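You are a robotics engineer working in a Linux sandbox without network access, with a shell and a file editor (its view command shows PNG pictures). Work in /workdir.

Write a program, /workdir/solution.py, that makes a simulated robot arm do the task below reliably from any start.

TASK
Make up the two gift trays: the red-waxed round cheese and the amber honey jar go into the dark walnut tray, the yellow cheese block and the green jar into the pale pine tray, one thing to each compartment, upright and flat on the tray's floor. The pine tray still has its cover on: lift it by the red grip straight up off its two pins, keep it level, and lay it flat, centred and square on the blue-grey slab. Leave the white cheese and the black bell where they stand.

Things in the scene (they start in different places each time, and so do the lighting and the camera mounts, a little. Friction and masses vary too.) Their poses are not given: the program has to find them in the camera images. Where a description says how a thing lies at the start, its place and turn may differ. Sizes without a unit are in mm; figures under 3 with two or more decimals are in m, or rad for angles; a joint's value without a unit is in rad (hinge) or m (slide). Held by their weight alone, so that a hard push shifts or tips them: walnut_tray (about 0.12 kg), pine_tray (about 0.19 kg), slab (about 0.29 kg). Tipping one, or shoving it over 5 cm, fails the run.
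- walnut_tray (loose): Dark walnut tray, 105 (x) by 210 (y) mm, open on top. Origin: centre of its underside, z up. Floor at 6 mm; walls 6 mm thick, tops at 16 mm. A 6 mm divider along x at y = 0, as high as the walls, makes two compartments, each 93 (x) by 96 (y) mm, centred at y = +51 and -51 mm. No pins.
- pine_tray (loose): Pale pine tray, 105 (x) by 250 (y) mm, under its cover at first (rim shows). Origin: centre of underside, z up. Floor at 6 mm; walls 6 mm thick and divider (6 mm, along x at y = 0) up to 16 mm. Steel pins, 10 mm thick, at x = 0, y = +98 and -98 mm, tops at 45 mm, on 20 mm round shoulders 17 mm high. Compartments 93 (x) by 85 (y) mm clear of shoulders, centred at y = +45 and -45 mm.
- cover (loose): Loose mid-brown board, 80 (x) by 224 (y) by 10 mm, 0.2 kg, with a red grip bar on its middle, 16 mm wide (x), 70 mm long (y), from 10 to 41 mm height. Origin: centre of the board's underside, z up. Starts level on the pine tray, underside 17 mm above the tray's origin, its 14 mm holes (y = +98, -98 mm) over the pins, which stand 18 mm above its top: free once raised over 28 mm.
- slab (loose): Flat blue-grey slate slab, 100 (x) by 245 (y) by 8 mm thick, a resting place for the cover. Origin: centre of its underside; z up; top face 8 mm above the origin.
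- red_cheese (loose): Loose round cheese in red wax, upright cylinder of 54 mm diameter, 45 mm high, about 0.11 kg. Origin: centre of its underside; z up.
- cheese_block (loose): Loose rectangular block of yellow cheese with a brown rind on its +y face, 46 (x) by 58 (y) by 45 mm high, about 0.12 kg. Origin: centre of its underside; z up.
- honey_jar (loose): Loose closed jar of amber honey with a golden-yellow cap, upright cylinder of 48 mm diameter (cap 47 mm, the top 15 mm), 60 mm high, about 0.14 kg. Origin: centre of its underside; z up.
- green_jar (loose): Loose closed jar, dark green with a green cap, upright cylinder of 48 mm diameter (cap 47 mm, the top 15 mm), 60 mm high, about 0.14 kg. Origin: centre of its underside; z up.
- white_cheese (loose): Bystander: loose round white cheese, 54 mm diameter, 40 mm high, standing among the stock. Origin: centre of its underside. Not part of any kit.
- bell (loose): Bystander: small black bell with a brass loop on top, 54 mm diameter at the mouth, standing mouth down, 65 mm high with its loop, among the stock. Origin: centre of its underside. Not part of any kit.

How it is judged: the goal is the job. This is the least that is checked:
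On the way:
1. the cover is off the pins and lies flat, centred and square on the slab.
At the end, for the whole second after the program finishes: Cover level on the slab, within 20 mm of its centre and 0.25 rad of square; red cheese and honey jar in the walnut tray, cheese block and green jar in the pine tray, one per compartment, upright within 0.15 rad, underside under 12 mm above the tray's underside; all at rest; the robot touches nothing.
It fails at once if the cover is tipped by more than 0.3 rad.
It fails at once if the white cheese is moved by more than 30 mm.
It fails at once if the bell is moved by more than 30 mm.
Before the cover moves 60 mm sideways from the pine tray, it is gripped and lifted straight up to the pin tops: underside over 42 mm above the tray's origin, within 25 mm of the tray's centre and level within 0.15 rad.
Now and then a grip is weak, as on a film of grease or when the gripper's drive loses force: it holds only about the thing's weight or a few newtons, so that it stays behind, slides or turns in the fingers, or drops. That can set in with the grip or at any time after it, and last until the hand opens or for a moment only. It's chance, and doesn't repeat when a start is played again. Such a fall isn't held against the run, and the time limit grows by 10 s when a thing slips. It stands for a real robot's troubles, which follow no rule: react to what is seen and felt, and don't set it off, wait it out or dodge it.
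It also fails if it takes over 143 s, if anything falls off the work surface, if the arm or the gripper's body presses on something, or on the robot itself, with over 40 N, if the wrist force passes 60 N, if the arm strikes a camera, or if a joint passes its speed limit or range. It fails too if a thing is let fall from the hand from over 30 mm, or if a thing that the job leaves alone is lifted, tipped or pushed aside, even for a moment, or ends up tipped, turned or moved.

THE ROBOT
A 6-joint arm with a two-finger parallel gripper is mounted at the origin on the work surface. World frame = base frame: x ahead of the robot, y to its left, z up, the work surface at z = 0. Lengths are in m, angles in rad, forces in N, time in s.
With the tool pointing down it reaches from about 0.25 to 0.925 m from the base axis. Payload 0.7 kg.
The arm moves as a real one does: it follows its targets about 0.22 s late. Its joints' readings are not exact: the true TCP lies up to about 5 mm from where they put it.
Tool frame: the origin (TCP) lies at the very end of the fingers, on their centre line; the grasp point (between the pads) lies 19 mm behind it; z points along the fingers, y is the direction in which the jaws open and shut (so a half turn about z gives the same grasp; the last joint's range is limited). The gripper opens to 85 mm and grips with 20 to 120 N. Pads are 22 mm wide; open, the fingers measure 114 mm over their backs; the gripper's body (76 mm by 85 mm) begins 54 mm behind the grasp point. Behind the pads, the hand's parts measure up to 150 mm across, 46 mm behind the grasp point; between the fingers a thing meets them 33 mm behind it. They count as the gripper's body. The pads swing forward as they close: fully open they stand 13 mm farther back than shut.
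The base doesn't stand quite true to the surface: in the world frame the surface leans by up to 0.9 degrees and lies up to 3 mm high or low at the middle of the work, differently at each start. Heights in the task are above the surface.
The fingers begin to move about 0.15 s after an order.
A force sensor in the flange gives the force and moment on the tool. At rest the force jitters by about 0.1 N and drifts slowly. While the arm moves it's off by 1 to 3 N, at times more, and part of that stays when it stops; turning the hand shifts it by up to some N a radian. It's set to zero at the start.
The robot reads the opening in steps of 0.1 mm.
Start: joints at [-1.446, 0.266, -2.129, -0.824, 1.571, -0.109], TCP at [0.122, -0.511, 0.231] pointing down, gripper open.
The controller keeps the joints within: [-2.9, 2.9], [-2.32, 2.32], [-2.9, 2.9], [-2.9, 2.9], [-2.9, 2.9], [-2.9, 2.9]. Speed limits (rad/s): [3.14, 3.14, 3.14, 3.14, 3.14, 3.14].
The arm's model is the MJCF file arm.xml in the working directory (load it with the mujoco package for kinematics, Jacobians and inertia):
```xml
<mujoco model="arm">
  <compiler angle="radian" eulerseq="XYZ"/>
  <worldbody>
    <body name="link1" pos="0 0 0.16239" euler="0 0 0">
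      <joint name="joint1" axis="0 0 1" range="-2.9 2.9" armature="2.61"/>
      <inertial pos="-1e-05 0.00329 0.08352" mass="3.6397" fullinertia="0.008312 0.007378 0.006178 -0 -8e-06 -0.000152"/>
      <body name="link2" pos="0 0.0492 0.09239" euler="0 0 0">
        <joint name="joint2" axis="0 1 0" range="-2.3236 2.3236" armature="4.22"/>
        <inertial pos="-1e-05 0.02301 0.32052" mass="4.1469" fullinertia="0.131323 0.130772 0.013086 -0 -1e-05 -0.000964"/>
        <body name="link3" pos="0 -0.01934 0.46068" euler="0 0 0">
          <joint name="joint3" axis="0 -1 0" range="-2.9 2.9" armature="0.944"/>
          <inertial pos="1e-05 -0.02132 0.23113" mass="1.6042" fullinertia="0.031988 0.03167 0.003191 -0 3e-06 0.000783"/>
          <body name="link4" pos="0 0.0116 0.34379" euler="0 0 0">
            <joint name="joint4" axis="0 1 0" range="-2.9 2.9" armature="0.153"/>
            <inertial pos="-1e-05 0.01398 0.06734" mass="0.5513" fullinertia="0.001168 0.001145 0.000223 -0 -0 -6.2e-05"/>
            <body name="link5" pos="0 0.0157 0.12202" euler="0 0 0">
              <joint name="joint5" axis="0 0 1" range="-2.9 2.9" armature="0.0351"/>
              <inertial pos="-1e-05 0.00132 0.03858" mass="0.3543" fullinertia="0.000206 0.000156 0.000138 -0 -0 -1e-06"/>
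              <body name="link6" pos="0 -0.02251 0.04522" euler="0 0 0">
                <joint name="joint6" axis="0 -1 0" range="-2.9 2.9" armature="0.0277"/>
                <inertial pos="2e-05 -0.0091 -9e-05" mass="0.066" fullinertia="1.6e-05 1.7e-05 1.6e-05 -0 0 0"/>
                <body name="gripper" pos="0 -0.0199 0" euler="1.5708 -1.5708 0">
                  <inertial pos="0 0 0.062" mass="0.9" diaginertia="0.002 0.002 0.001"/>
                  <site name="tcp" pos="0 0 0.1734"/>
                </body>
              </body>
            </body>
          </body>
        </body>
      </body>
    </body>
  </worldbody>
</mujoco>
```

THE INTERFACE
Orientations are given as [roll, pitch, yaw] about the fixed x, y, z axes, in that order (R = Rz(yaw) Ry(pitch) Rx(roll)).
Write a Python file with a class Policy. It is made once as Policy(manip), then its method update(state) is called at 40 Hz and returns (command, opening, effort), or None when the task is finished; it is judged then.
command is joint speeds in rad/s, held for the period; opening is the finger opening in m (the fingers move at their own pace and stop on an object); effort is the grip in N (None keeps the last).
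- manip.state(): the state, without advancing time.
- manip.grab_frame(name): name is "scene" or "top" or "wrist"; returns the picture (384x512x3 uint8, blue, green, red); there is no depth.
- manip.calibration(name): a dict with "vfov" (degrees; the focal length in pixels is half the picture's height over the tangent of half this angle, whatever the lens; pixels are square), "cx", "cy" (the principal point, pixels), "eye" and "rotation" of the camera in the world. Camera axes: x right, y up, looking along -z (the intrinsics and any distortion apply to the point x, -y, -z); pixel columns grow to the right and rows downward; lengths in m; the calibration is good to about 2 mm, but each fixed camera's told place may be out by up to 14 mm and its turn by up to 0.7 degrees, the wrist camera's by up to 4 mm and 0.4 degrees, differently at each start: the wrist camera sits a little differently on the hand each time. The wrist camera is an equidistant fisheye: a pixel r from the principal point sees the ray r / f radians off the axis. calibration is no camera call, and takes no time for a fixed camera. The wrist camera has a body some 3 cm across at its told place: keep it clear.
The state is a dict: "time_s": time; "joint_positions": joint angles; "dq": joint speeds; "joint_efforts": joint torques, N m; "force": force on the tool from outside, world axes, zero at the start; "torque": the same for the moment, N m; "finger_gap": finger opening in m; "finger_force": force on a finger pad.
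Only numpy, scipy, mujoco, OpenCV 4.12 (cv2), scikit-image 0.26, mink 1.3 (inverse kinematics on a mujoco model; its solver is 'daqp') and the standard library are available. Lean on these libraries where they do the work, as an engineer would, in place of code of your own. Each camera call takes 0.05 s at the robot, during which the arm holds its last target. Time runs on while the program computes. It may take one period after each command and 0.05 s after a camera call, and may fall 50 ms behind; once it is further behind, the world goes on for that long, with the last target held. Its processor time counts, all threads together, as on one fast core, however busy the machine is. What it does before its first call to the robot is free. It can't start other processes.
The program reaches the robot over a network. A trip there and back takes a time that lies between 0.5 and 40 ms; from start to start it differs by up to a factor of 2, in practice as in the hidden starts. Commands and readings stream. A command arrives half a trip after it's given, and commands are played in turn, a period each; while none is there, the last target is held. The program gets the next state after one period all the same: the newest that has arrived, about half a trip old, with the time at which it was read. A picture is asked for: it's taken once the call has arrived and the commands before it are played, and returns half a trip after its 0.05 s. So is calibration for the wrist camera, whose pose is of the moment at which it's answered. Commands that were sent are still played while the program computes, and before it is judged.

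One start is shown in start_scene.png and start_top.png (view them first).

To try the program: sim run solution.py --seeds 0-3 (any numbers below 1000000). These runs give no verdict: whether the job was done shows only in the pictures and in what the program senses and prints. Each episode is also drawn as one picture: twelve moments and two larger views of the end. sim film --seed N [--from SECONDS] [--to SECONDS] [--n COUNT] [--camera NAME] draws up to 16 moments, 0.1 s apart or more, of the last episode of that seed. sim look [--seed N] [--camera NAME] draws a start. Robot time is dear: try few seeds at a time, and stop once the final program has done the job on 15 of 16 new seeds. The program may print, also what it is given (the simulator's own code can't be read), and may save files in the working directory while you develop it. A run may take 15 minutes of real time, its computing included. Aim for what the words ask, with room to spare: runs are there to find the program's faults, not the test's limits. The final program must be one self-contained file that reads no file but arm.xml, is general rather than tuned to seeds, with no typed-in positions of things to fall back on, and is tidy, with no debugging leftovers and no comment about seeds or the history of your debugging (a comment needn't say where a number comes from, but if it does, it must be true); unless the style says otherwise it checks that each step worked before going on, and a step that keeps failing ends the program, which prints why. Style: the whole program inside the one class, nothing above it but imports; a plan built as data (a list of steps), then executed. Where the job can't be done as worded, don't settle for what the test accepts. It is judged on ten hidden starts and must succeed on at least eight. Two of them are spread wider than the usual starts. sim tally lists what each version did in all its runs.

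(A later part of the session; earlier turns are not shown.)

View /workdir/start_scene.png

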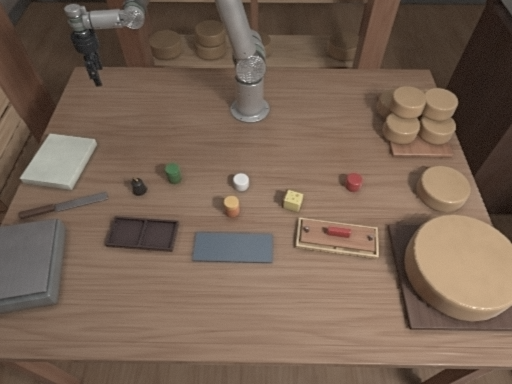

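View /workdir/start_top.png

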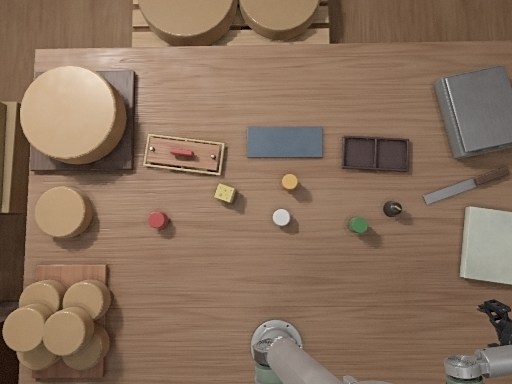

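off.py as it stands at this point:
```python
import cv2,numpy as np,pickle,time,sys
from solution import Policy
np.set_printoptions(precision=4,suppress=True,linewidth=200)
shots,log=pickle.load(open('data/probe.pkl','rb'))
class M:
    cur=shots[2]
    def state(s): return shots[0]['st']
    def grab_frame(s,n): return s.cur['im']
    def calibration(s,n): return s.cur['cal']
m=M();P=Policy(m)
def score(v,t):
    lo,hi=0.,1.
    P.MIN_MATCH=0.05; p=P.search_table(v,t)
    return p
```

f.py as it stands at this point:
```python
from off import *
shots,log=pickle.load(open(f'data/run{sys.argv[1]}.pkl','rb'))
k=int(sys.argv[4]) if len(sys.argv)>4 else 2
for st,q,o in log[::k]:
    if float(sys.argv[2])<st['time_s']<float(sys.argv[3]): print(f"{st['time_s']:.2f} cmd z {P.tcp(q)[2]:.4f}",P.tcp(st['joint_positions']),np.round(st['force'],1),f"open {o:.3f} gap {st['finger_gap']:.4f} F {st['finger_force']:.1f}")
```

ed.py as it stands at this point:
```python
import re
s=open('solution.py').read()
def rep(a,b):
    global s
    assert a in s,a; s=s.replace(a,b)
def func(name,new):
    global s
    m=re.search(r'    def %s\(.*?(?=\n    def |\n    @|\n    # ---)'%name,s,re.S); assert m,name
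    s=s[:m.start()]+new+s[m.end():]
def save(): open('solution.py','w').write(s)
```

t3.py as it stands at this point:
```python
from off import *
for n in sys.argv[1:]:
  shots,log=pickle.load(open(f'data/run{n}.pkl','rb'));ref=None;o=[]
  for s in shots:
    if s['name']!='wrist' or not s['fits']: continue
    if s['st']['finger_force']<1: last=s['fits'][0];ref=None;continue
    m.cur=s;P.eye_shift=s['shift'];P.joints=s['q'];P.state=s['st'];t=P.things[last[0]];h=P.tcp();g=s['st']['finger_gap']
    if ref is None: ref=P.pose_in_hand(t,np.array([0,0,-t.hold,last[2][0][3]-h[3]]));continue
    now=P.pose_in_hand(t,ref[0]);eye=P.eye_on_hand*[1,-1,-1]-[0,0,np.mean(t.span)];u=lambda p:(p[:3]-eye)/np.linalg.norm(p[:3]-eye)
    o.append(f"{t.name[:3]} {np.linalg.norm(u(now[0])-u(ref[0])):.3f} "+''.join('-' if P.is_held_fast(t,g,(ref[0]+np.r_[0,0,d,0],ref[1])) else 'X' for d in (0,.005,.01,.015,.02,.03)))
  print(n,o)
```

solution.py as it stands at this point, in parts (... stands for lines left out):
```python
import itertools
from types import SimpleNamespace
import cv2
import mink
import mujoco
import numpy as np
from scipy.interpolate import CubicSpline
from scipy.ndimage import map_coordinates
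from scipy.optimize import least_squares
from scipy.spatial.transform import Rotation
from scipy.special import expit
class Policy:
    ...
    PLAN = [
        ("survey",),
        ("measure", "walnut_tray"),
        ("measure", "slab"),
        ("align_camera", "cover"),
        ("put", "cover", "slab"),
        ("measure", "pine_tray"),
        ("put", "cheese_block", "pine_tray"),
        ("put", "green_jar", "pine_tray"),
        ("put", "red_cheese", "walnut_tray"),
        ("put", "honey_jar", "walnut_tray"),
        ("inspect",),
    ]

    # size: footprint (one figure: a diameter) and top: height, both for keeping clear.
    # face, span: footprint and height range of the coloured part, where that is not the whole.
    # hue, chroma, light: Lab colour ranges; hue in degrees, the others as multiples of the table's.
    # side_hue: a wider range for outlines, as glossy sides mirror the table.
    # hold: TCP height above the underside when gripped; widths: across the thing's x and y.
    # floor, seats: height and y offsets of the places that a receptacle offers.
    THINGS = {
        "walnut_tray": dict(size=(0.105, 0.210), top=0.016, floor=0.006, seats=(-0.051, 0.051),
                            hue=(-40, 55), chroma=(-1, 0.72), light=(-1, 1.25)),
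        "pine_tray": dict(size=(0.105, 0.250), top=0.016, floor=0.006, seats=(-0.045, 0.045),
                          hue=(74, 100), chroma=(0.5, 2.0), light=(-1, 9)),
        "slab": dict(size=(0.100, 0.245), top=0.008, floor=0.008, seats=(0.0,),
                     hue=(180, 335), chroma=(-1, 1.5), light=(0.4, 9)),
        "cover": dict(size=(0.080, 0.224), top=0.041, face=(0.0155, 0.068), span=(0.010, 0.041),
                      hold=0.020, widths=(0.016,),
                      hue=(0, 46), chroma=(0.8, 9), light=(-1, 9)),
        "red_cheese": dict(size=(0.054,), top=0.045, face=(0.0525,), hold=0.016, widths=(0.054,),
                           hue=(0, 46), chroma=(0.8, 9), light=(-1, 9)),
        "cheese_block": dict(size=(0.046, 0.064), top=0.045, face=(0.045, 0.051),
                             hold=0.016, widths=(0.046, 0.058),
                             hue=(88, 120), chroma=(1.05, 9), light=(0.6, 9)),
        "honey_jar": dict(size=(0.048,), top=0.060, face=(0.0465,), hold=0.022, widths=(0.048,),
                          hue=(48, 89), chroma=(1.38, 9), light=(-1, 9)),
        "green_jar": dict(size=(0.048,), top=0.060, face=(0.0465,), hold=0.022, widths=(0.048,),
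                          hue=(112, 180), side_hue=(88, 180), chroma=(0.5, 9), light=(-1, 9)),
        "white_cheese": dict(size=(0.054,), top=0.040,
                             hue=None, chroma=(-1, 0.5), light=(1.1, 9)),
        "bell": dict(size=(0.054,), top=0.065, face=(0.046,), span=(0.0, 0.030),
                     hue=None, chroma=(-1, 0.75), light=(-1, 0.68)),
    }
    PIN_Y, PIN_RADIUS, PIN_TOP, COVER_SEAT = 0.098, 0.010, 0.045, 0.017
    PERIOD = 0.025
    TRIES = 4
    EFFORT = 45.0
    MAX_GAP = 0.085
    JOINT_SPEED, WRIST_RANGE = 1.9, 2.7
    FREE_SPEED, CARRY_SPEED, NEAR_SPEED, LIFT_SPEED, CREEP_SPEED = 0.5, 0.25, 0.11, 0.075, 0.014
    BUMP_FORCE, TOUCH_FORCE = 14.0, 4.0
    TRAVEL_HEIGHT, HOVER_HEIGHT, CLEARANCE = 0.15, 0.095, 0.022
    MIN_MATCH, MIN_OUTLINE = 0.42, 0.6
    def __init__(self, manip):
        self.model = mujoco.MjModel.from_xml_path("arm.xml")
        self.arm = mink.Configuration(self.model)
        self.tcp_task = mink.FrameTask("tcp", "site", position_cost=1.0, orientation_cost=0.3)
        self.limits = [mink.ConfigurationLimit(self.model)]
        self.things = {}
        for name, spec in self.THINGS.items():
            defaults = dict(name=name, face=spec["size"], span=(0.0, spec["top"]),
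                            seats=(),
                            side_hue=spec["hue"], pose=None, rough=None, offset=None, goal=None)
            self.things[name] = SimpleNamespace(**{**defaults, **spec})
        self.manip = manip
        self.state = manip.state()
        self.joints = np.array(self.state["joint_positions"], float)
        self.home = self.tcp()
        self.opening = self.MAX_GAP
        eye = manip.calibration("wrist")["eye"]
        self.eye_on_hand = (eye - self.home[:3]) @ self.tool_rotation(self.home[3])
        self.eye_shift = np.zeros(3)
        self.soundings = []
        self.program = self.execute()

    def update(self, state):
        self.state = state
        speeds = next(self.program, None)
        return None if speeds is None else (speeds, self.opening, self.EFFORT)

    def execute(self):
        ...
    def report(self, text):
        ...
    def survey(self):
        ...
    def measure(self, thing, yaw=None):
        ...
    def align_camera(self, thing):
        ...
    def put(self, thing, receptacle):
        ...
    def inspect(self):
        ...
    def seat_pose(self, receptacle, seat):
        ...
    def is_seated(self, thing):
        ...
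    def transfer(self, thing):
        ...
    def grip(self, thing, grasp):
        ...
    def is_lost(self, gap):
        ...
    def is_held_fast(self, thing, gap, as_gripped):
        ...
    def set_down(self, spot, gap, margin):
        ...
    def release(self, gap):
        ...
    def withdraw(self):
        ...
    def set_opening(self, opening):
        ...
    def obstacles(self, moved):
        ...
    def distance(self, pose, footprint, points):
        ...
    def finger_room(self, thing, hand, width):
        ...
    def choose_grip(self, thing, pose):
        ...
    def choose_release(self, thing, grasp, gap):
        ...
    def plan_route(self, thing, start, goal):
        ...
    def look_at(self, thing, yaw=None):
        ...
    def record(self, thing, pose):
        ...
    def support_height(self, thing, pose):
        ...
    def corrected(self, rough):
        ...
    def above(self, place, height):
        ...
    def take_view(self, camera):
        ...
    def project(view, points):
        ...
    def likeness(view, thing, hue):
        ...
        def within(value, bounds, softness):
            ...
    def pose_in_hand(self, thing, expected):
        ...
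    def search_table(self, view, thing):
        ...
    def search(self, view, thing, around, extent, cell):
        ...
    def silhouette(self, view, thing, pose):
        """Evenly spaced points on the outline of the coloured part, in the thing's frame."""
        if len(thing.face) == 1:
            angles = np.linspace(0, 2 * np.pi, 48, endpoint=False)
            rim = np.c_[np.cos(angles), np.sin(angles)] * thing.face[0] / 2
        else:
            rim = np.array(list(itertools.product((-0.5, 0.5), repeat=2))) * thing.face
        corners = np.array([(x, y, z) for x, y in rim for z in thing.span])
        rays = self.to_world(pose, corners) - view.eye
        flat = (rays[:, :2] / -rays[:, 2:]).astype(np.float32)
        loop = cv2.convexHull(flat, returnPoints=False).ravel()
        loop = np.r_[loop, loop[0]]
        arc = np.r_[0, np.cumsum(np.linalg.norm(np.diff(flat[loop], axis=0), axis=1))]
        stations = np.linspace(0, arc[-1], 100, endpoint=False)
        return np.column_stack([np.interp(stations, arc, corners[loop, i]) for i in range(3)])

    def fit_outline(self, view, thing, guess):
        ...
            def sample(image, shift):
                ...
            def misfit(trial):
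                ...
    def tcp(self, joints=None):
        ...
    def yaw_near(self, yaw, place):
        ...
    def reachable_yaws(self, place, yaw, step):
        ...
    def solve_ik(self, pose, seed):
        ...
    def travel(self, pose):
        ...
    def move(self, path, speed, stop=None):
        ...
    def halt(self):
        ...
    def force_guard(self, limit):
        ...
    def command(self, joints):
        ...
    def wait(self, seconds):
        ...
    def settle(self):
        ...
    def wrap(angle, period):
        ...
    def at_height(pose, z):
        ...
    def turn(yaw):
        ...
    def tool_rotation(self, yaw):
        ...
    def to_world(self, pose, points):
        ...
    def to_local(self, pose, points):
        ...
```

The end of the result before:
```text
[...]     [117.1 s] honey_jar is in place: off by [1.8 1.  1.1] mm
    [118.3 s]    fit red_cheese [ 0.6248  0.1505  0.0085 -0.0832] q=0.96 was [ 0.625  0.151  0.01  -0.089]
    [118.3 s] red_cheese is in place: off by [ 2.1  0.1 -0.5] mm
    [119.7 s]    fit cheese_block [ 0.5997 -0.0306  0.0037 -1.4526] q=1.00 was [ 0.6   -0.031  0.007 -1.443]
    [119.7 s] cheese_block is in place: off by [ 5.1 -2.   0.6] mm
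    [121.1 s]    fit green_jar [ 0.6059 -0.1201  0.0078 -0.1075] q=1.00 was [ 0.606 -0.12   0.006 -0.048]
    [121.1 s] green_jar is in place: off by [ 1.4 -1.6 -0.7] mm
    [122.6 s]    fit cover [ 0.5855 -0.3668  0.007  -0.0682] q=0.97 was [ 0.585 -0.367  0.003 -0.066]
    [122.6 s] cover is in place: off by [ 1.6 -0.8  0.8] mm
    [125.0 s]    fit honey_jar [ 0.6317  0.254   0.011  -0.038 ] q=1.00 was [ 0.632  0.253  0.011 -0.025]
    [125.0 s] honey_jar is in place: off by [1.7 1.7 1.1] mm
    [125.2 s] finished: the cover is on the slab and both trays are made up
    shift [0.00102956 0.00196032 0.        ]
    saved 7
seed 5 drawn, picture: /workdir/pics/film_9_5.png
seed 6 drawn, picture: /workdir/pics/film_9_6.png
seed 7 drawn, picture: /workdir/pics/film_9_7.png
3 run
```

```bash
cd /workdir; cat > v3.py <<'E'
from off import *
A=[]
for a in sys.argv[1:]:
  n,t0,t1=a.split(':');shots,log=pickle.load(open(f'data/run{n}.pkl','rb'))
  for s in shots:
    if float(t0)<=s['st']['time_s']<=float(t1):
        im=s['im'].copy();cv2.putText(im,f"{n} {s['st']['time_s']:.1f}",(5,20),0,.6,(255,255,255),2);A.append(im)
A=A[:16];A+=[A[0]*0]*(-len(A)%4);cv2.imwrite('m.png',np.vstack([np.hstack(A[i:i+4]) for i in range(0,len(A),4)]))
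E
python3 v3.py 5:48:53 5:72:80 6:21:30 6:78:87 7:51:52 7:77:78; python3 f.py 6 18.6 21 3;python3 f.py 6 25 28.7 4; python3 f.py 6 84 85 2
```

View /workdir/m.png

```text
18.64 cmd z 0.0847 [ 0.7169 -0.1925  0.0852 -1.5479] [ 1.  -1.2 -2.2] open 0.000 gap 0.0150 F 45.8
18.72 cmd z 0.0847 [ 0.7128 -0.1744  0.0853 -1.5389] [ 1.4 -0.4 -2.1] open 0.000 gap 0.0150 F 45.8
18.79 cmd z 0.0847 [ 0.7075 -0.1567  0.0855 -1.5303] [-0.4  0.1 -0.3] open 0.000 gap 0.0150 F 45.8
18.87 cmd z 0.0847 [ 0.701  -0.1392  0.0855 -1.5221] [-0.3  0.1 -3.1] open 0.000 gap 0.0150 F 45.8
18.94 cmd z 0.0847 [ 0.6939 -0.122   0.0855 -1.5138] [-0.8  0.1 -1.8] open 0.000 gap 0.0150 F 45.8
19.02 cmd z 0.0847 [ 0.6868 -0.1051  0.086  -1.5058] [-0.4  0.1  0.4] open 0.000 gap 0.0180 F 0.0
19.09 cmd z 0.0847 [ 0.6793 -0.0882  0.0864 -1.4978] [-0.5 -0.4  0.4] open 0.000 gap 0.0180 F 0.0
19.17 cmd z 0.0847 [ 0.6714 -0.0713  0.0865 -1.4899] [-1.2 -0.5 -0.2] open 0.000 gap 0.0180 F 0.0
19.24 cmd z 0.0847 [ 0.6637 -0.0546  0.0865 -1.4816] [-0.5 -0.8 -1.1] open 0.000 gap 0.0132 F 0.0
19.32 cmd z 0.0859 [ 0.657  -0.0398  0.0865 -1.4741] [-0.1 -0.  -0.4] open 0.000 gap 0.0022 F 0.0
19.39 cmd z 0.0865 [ 0.6518 -0.0288  0.0864 -1.4678] [-0.2  0.2  0.3] open 0.000 gap 0.0000 F 0.0
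19.47 cmd z 0.0865 [ 0.6497 -0.0249  0.0863 -1.4646] [ 0.6 -1.2  0.7] open 0.000 gap 0.0000 F 0.0
19.54 cmd z 0.0865 [ 0.6522 -0.0285  0.0879 -1.466 ] [ 0.  -0.4  0.3] open 0.000 gap 0.0000 F 0.0
19.62 cmd z 0.0865 [ 0.6563 -0.0347  0.0899 -1.4697] [ 1.  -0.6  1.4] open 0.000 gap 0.0000 F 0.0
19.69 cmd z 0.0865 [ 0.6583 -0.0392  0.0899 -1.473 ] [ 0.1 -0.3  1.2] open 0.000 gap 0.0000 F 0.0
19.77 cmd z 0.0865 [ 0.6589 -0.0417  0.0889 -1.4747] [ 0.1 -0.8  0.5] open 0.000 gap 0.0000 F 0.0
19.84 cmd z 0.0865 [ 0.6591 -0.0429  0.0882 -1.4755] [0.2 0.1 0.5] open 0.000 gap 0.0000 F 0.0
19.92 cmd z 0.0865 [ 0.6592 -0.0436  0.0877 -1.4759] [0.3 0.2 0.4] open 0.035 gap 0.0000 F 0.0
19.99 cmd z 0.0865 [ 0.6593 -0.0439  0.0875 -1.476 ] [0.1 0.3 0.5] open 0.035 gap 0.0000 F 0.0
20.07 cmd z 0.0865 [ 0.6594 -0.0441  0.0873 -1.4761] [0.1 1.  0.2] open 0.035 gap 0.0000 F 0.0
20.14 cmd z 0.0865 [ 0.6594 -0.0442  0.0872 -1.4762] [0.3 0.8 0.5] open 0.035 gap 0.0083 F 0.0
20.22 cmd z 0.0865 [ 0.6594 -0.0443  0.0872 -1.4763] [0.2 0.5 0.7] open 0.035 gap 0.0196 F 0.0
20.29 cmd z 0.0865 [ 0.6594 -0.0443  0.0871 -1.4762] [-0.1  0.3  0.9] open 0.035 gap 0.0307 F 0.0
20.37 cmd z 0.0865 [ 0.6595 -0.0444  0.0871 -1.4764] [-0.   0.5  0.5] open 0.035 gap 0.0350 F 0.0
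20.44 cmd z 0.0865 [ 0.6594 -0.0444  0.0871 -1.4764] [0.1 0.5 0.6] open 0.035 gap 0.0350 F 0.0
20.52 cmd z 0.0866 [ 0.6594 -0.0444  0.0871 -1.4764] [-0.2  0.5  0.6] open 0.035 gap 0.0350 F 0.0
20.59 cmd z 0.0879 [ 0.6595 -0.0444  0.0871 -1.4764] [0.1 0.6 0.9] open 0.035 gap 0.0350 F 0.0
20.67 cmd z 0.0916 [ 0.6595 -0.0444  0.0871 -1.4764] [-0.1  0.1  0.8] open 0.035 gap 0.0350 F 0.0
20.74 cmd z 0.0946 [ 0.6593 -0.0444  0.087  -1.4764] [0.2 0.1 0.4] open 0.035 gap 0.0350 F 0.0
20.82 cmd z 0.0953 [ 0.6588 -0.0444  0.0865 -1.4763] [-0.  -0.2  0.3] open 0.035 gap 0.0350 F 0.0
20.89 cmd z 0.0953 [ 0.6582 -0.0443  0.0867 -1.4764] [-0.2 -0.5 -0.2] open 0.085 gap 0.0350 F 0.0
20.97 cmd z 0.0960 [ 0.6584 -0.0443  0.0892 -1.4764] [-0.9  0.4  0.2] open 0.085 gap 0.0350 F 0.0
25.02 cmd z 0.0386 [ 0.6897 -0.0948  0.0692 -1.4605] [-0.2 -0.6  0.9] open 0.042 gap 0.0420 F 0.0
25.12 cmd z 0.0298 [ 0.6888 -0.0946  0.0578 -1.4606] [0.9 0.3 0.8] open 0.042 gap 0.0420 F 0.0
25.22 cmd z 0.0279 [ 0.6883 -0.0945  0.0469 -1.4605] [-0.   0.1 -0.1] open 0.042 gap 0.0420 F 0.0
25.32 cmd z 0.0279 [ 0.6878 -0.0944  0.0371 -1.4606] [-0.  -0.1  0.5] open 0.042 gap 0.0420 F 0.0
25.42 cmd z 0.0279 [ 0.6874 -0.0944  0.0313 -1.4607] [ 0.4  0.  -0. ] open 0.042 gap 0.0420 F 0.0
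25.52 cmd z 0.0279 [ 0.6876 -0.0944  0.0295 -1.4606] [ 0.4 -0.3 -0.3] open 0.042 gap 0.0420 F 0.0
25.62 cmd z 0.0279 [ 0.6878 -0.0944  0.0291 -1.4605] [ 0.5 -0.1  0.1] open 0.000 gap 0.0420 F 0.0
25.72 cmd z 0.0279 [ 0.6878 -0.0945  0.029  -1.4606] [ 0.6  0.1 -0.1] open 0.000 gap 0.0420 F 0.0
25.82 cmd z 0.0279 [ 0.6879 -0.0944  0.0289 -1.4606] [ 0.6  0.1 -0.1] open 0.000 gap 0.0373 F 0.0
25.92 cmd z 0.0279 [ 0.6878 -0.0944  0.0287 -1.4605] [ 0.6 -0.3 -0.2] open 0.000 gap 0.0224 F 0.0
26.02 cmd z 0.0279 [ 0.688  -0.0945  0.0289 -1.4605] [-1.3 -0.2  2.3] open 0.000 gap 0.0148 F 48.3
26.23 cmd z 0.0279 [ 0.688  -0.0945  0.0289 -1.4605] [-0.4 -0.8  0.5] open 0.000 gap 0.0152 F 34.8
26.32 cmd z 0.0309 [ 0.6879 -0.0945  0.0287 -1.4605] [ 0.1 -0.6  0.2] open 0.000 gap 0.0159 F 6.3
26.43 cmd z 0.0380 [ 0.688  -0.0945  0.0287 -1.4605] [ 0.7 -0.6  0.6] open 0.000 gap 0.0159 F 6.2
26.52 cmd z 0.0453 [ 0.6875 -0.0944  0.0283 -1.4606] [ 0.6 -0.5  0.6] open 0.000 gap 0.0159 F 5.8
26.62 cmd z 0.0526 [ 0.6858 -0.094   0.0299 -1.4606] [ 0.3  0.5 -0.5] open 0.000 gap 0.0159 F 3.7
26.73 cmd z 0.0599 [ 0.6861 -0.0941  0.0373 -1.4606] [ 0.  -0.4 -0.6] open 0.000 gap 0.0158 F 5.6
26.82 cmd z 0.0673 [ 0.6866 -0.0942  0.046  -1.4605] [-0.8 -0.2 -0.1] open 0.000 gap 0.0156 F 6.1
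26.93 cmd z 0.0522 [ 0.6868 -0.0942  0.0542 -1.4606] [-0.4 -1.  -0.4] open 0.000 gap 0.0020 F 0.0
27.02 cmd z 0.0522 [ 0.6866 -0.0942  0.0616 -1.4606] [-0.3 -0.7  1. ] open 0.000 gap 0.0000 F 0.0
27.12 cmd z 0.0522 [ 0.6869 -0.0942  0.0625 -1.4605] [ 0.  -0.5  0.3] open 0.000 gap 0.0000 F 0.0
27.23 cmd z 0.0522 [ 0.6874 -0.0943  0.0594 -1.4605] [-0.1 -0.2  0.2] open 0.000 gap 0.0000 F 0.0
27.32 cmd z 0.0522 [ 0.6872 -0.0943  0.056  -1.4606] [-0.5 -0.5  1.2] open 0.000 gap 0.0000 F 0.0
27.43 cmd z 0.0522 [ 0.687  -0.0942  0.0542 -1.4605] [-0.1 -0.2 -0.1] open 0.000 gap 0.0000 F 0.0
27.52 cmd z 0.0522 [ 0.687  -0.0943  0.0534 -1.4605] [ 0.1 -0.2  0.2] open 0.035 gap 0.0000 F 0.0
27.62 cmd z 0.0522 [ 0.687  -0.0943  0.053  -1.4605] [0.3 0.2 0.5] open 0.035 gap 0.0000 F 0.0
27.73 cmd z 0.0522 [ 0.6869 -0.0943  0.0528 -1.4606] [0.1 0.1 0.4] open 0.035 gap 0.0083 F 0.0
27.82 cmd z 0.0522 [ 0.6869 -0.0943  0.0527 -1.4606] [-0.4 -0.1  0.3] open 0.035 gap 0.0233 F 0.0
27.93 cmd z 0.0522 [ 0.687  -0.0943  0.0527 -1.4605] [-0.5 -0.3  0.1] open 0.035 gap 0.0347 F 0.0
28.02 cmd z 0.0522 [ 0.6869 -0.0943  0.0526 -1.4605] [-0.  -0.1  0.2] open 0.035 gap 0.0348 F 0.0
28.12 cmd z 0.0525 [ 0.6869 -0.0943  0.0526 -1.4606] [-0.3 -0.4  0.1] open 0.035 gap 0.0348 F 0.0
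28.23 cmd z 0.0587 [ 0.6869 -0.0943  0.0526 -1.4606] [-0.2 -0.2  0.1] open 0.035 gap 0.0348 F 0.0
28.32 cmd z 0.0760 [ 0.6869 -0.0943  0.0526 -1.4606] [-0.2 -0.1  0.2] open 0.035 gap 0.0348 F 0.0
28.43 cmd z 0.0910 [ 0.6863 -0.0941  0.0532 -1.4605] [ 0.1  0.4 -1.3] open 0.035 gap 0.0348 F 0.0
28.52 cmd z 0.0948 [ 0.6851 -0.0939  0.0622 -1.4605] [-1.5 -0.2  0.1] open 0.035 gap 0.0348 F 0.0
28.62 cmd z 0.0949 [ 0.6868 -0.0943  0.0787 -1.4606] [-0.2 -1.1 -1. ] open 0.085 gap 0.0348 F 0.0
84.03 cmd z 0.0186 [ 0.4604 -0.1645  0.0188 -1.745 ] [ 1.8 -1.3  0.2] open 0.074 gap 0.0641 F 0.0
84.08 cmd z 0.0186 [ 0.4604 -0.1645  0.0188 -1.745 ] [ 1.8 -1.4  0.6] open 0.074 gap 0.0711 F 0.0
84.13 cmd z 0.0186 [ 0.4604 -0.1645  0.0187 -1.7451] [ 1.6 -1.4  0.5] open 0.074 gap 0.0738 F 0.0
84.18 cmd z 0.0186 [ 0.4604 -0.1645  0.0187 -1.745 ] [ 1.7 -1.4  0.5] open 0.074 gap 0.0740 F 0.0
84.23 cmd z 0.0186 [ 0.4604 -0.1645  0.0187 -1.745 ] [ 1.7 -1.5  0.9] open 0.074 gap 0.0740 F 0.0
84.28 cmd z 0.0186 [ 0.4604 -0.1645  0.0187 -1.745 ] [ 1.9 -1.5  0.5] open 0.074 gap 0.0740 F 0.0
84.33 cmd z 0.0187 [ 0.4604 -0.1645  0.0187 -1.745 ] [ 1.9 -1.5  0.6] open 0.074 gap 0.0740 F 0.0
84.38 cmd z 0.0195 [ 0.4604 -0.1645  0.0187 -1.7449] [ 1.8 -1.3  0.2] open 0.074 gap 0.0740 F 0.0
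84.43 cmd z 0.0225 [ 0.4604 -0.1645  0.0187 -1.745 ] [ 1.9 -1.5  0.5] open 0.074 gap 0.0740 F 0.0
84.48 cmd z 0.0285 [ 0.4604 -0.1644  0.0187 -1.745 ] [ 1.8 -1.4  0.6] open 0.074 gap 0.0740 F 0.0
84.53 cmd z 0.0373 [ 0.4602 -0.1644  0.0186 -1.745 ] [ 1.8 -1.4  0.5] open 0.074 gap 0.0740 F 0.0
84.58 cmd z 0.0476 [ 0.4598 -0.1642  0.0182 -1.745 ] [ 2.8 -1.8  0.3] open 0.074 gap 0.0740 F 0.0
84.63 cmd z 0.0581 [ 0.459  -0.1638  0.0184 -1.745 ] [ 1.  -1.1 -1.2] open 0.074 gap 0.0740 F 0.0
84.68 cmd z 0.0687 [ 0.4587 -0.1637  0.0211 -1.7451] [ 1.  -0.7 -0.6] open 0.074 gap 0.0740 F 0.0
84.73 cmd z 0.0789 [ 0.459  -0.1638  0.0266 -1.745 ] [ 0.1  0.6 -0.6] open 0.074 gap 0.0740 F 0.0
84.78 cmd z 0.0878 [ 0.4592 -0.1639  0.0339 -1.745 ] [ 1.5 -0.  -0.6] open 0.074 gap 0.0740 F 0.0
84.83 cmd z 0.0938 [ 0.4592 -0.1639  0.0425 -1.745 ] [ 0.4 -0.1  0.1] open 0.074 gap 0.0740 F 0.0
84.88 cmd z 0.0968 [ 0.4589 -0.1637  0.0516 -1.745 ] [-0.2 -0.8 -0.2] open 0.074 gap 0.0740 F 0.0
84.93 cmd z 0.0976 [ 0.459  -0.1638  0.0612 -1.745 ] [ 2.3 -0.3 -1.1] open 0.074 gap 0.0740 F 0.0
84.98 cmd z 0.0976 [ 0.4593 -0.1639  0.0705 -1.745 ] [ 1.7 -0.9  0.1] open 0.074 gap 0.0740 F 0.0
```

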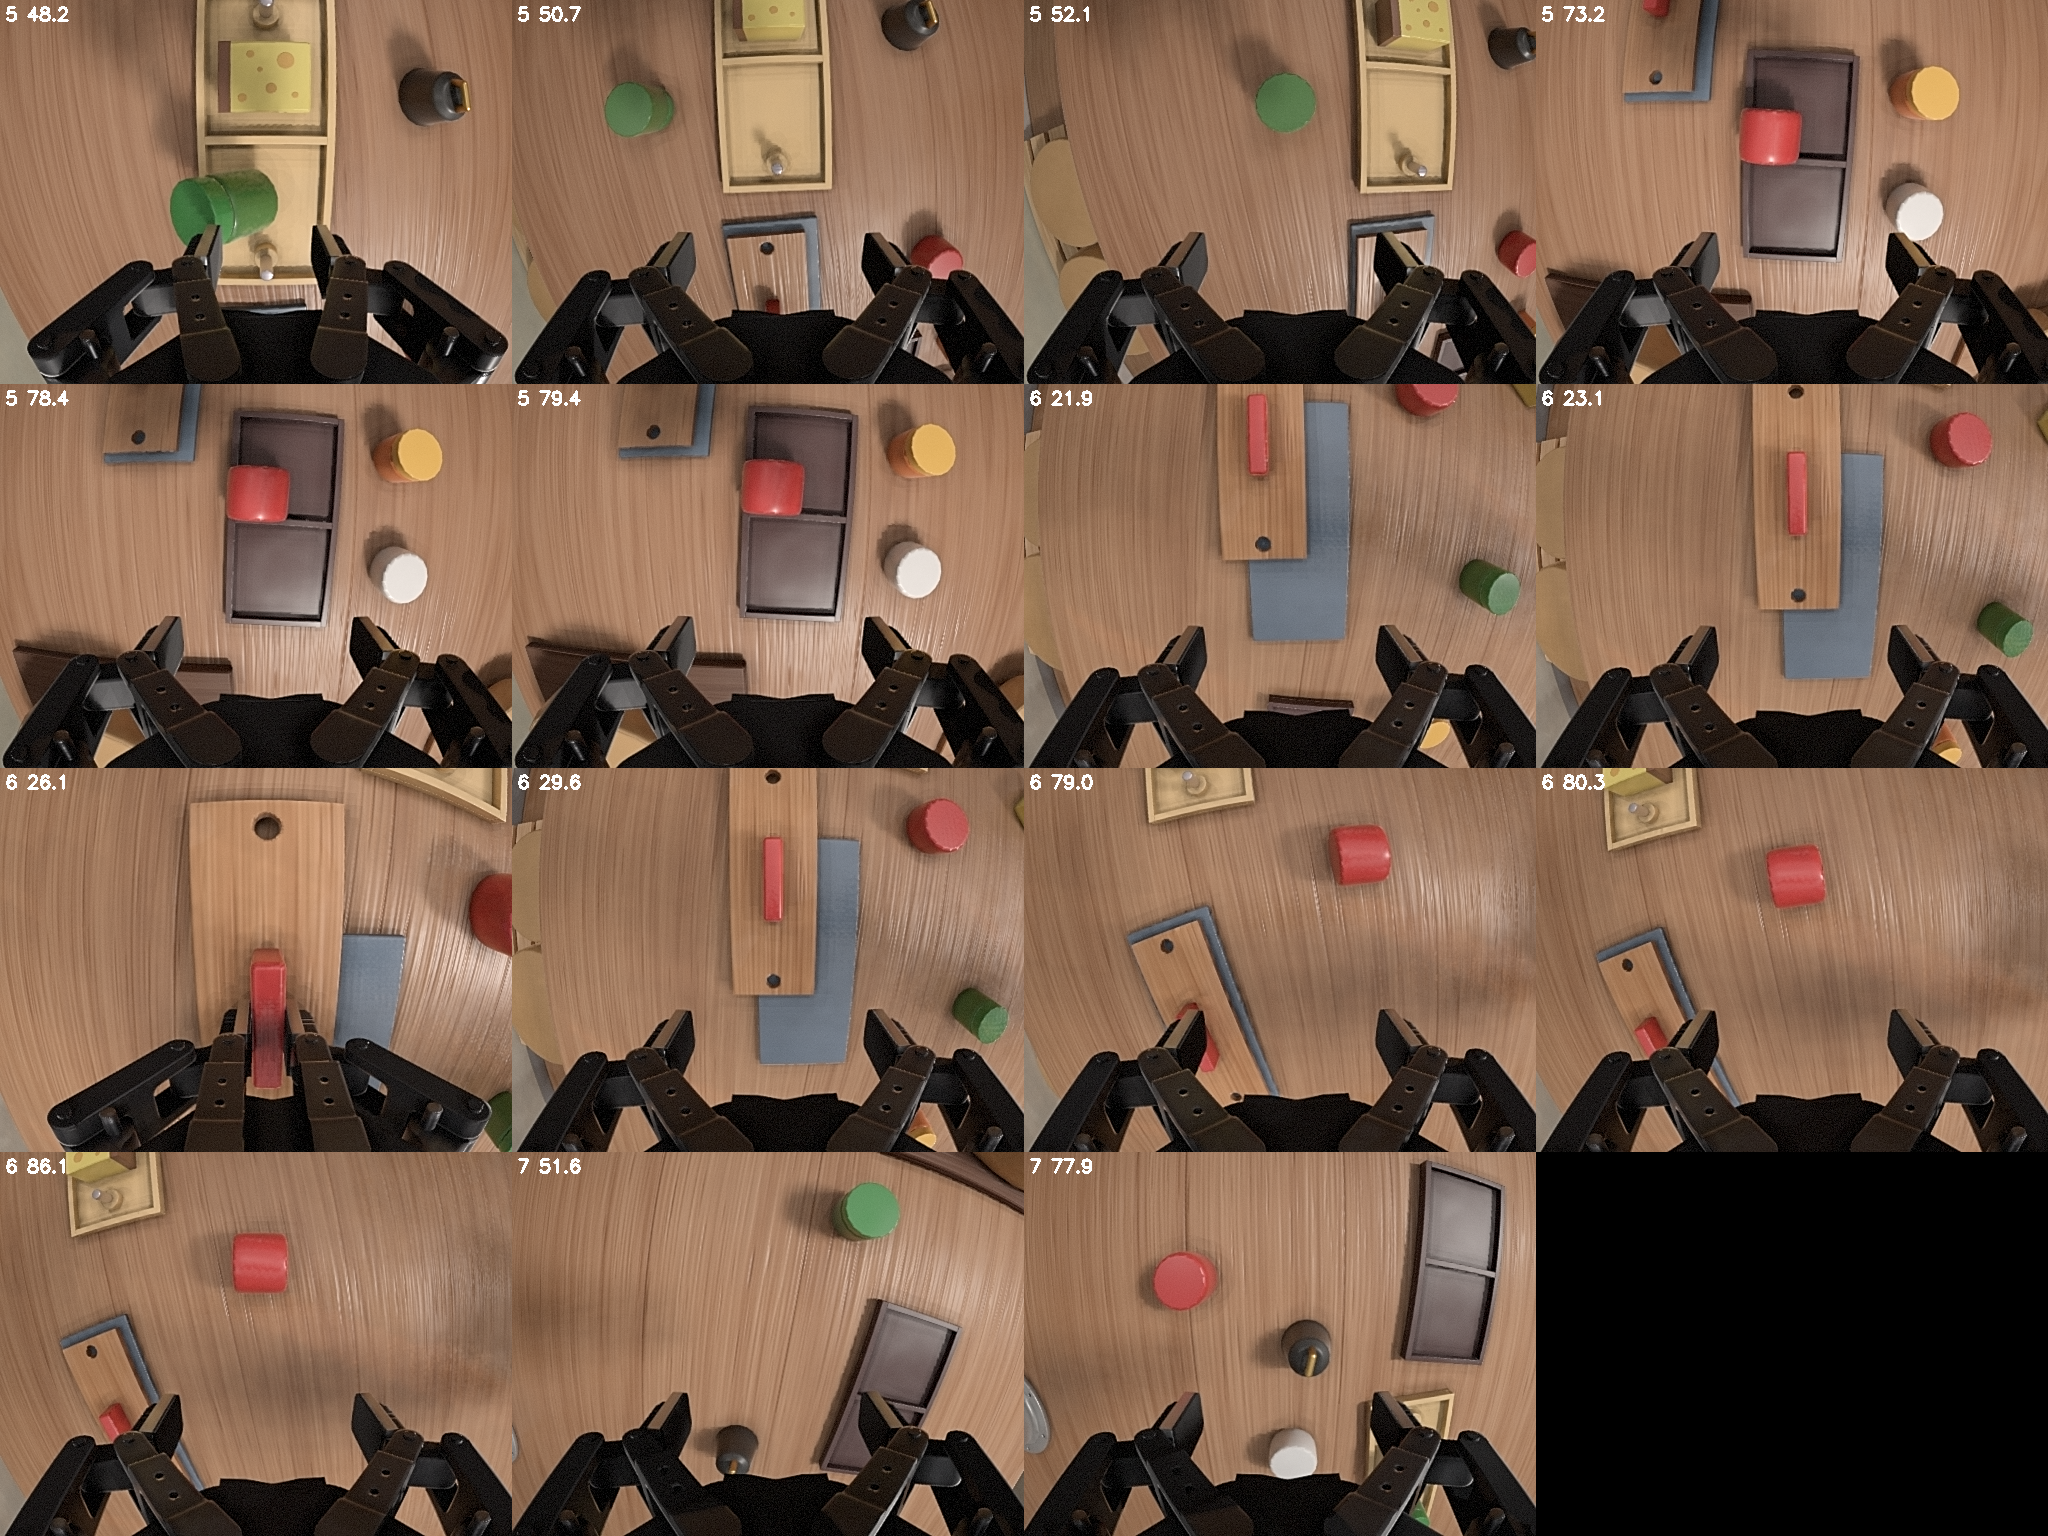

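```bash
cd /workdir; python3 - <<'E'
from ed import *
# ---- data
rep("hold=0.020, widths=(0.016,),","hold=0.020, widths=(0.016, None),")
rep('face=(0.0465,), hold=0.022, widths=(0.048,),','face=(0.0465,), hold=0.022, widths=(0.048,), cap=True,')
rep("    # hold: TCP height above the underside when gripped; widths: across the thing's x and y.","    # hold: TCP height above the underside when gripped; widths: gripped across the thing's x and y.")
rep("""            defaults = dict(name=name, face=spec["size"], span=(0.0, spec["top"]), seats=(),
                            side_hue=spec["hue"], pose=None, rough=None, offset=None, goal=None)
            self.things[name] = SimpleNamespace(**{**defaults, **spec})
""","""            self.things[name] = SimpleNamespace(
                name=name, pose=None, rough=None, offset=None, goal=None, top_hue=None, upset=False,
                **self.shape(name, lying=False))
""")
rep("        self.soundings = []\n","        self.soundings = []\n        self.lean = 0.0\n")
rep("    def update(self, state):",'''    def shape(self, name, lying):
        """A thing's figures as it stands or, for a round one, as it lies with its top towards its x."""
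        spec = self.THINGS[name]
        shape = dict(face=spec["size"], span=(0.0, spec["top"]), seats=(), hold=None, cap=False,
                     side_hue=spec["hue"], lying=lying, upright=not lying)
        shape.update(spec)
        if lying:
            length, width = spec["top"], spec["size"][0]
            shape.update(size=(length, width), face=(length, width), top=width, span=(0.0, width),
                         hold=width / 2 - 0.012, widths=(None, width))
        return shape

    def update(self, state):''')
rep("""        if len(thing.face) == 1:
            angles = np.linspace(0, 2 * np.pi, 48, endpoint=False)
            rim = np.c_[np.cos(angles), np.sin(angles)] * thing.face[0] / 2
        else:
            rim = np.array(list(itertools.product((-0.5, 0.5), repeat=2))) * thing.face
        corners = np.array([(x, y, z) for x, y in rim for z in thing.span])
""","""        angles = np.linspace(0, 2 * np.pi, 48, endpoint=False)
        circle = np.c_[np.cos(angles), np.sin(angles)] * thing.face[-1] / 2
        ends = np.array([-0.5, 0.5])
        if thing.lying:
            corners = [(x, y, z + thing.top / 2) for y, z in circle for x in ends * (thing.face[0] - 0.002)]
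        elif len(thing.face) == 1:
            corners = [(x, y, z) for x, y in circle for z in thing.span]
        else:
            corners = list(itertools.product(ends * thing.face[0], ends * thing.face[1], thing.span))
        corners = np.array(corners)
""")
save()
E
cat > t4.py <<'E'
from off import *
from types import SimpleNamespace as NS
for n in range(8):
  shots,log=pickle.load(open(f'data/run{n}.pkl','rb'));o={}
  F=[round(st['time_s'],1) for i,(st,q,op) in enumerate(log) if op==0 and 0.5<st['finger_force']<25 and i>3 and 0.5<log[i-3][0]['finger_force']<25]
  print(n,'weak',F[::4])
  for s in shots:
    if s['name']!='wrist' or not s['fits'] or s['st']['finger_force']>1: continue
    nm,g,r=s['fits'][0];t=P.things[nm]
    if not t.hold or nm=='cover':continue
    m.cur=s;P.eye_shift=s['shift'];P.joints=s['q'];v=P.take_view('wrist')
    pts=np.array([(x,y,t.top) for x in np.linspace(-.015,.015,21) for y in np.linspace(-.015,.015,21)])
    px=P.project(v,P.to_world(r[0],pts)).round().astype(int)
    px=np.clip(px,0,[511,383]);h=v.hue[px[:,1],px[:,0]];l=v.light[px[:,1],px[:,0]];c=v.chroma[px[:,1],px[:,0]]
    o.setdefault(nm,[]).append(f"{np.percentile(h,4):.0f}/{np.median(c):.2f}/{np.median(l):.2f}")
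    if len(t.size)==1 and (r[1]<0.9 or n==7):
        L=NS(name=nm,**P.shape(nm,True));R=[P.fit_outline(v,L,np.r_[g[:3],y]) for y in np.arange(4)*np.pi/4]
        print('  ',round(s['st']['time_s'],1),nm,'up',r[1],[(q.round(2).item(),p[2].round(3).item(),p[3].round(2).item()) for p,q in R])
  for k in o: print('     ',k,o[k])
E
python3 t4.py
```

```text
0 weak [109.0, 109.1, 109.2, 109.3, 118.7, 118.8, 118.9, 119.0, 127.9, 128.0, 128.1, 128.2, 137.7, 137.8, 137.9, 138.4, 138.5, 138.6, 138.7, 138.8]
Traceback (most recent call last):
  File "<stdin>", line 6, in <module>
  File "/workdir/ed.py", line 5, in rep
    assert a in s,a; s=s.replace(a,b)
           ^^^^^^
AssertionError:             defaults = dict(name=name, face=spec["size"], span=(0.0, spec["top"]), seats=(),
                            side_hue=spec["hue"], pose=None, rough=None, offset=None, goal=None)
            self.things[name] = SimpleNamespace(**{**defaults, **spec})

Traceback (most recent call last):
  File "/workdir/t4.py", line 10, in <module>
    if not t.hold or nm=='cover':continue
           ^^^^^^
AttributeError: 'types.SimpleNamespace' object has no attribute 'hold'
```

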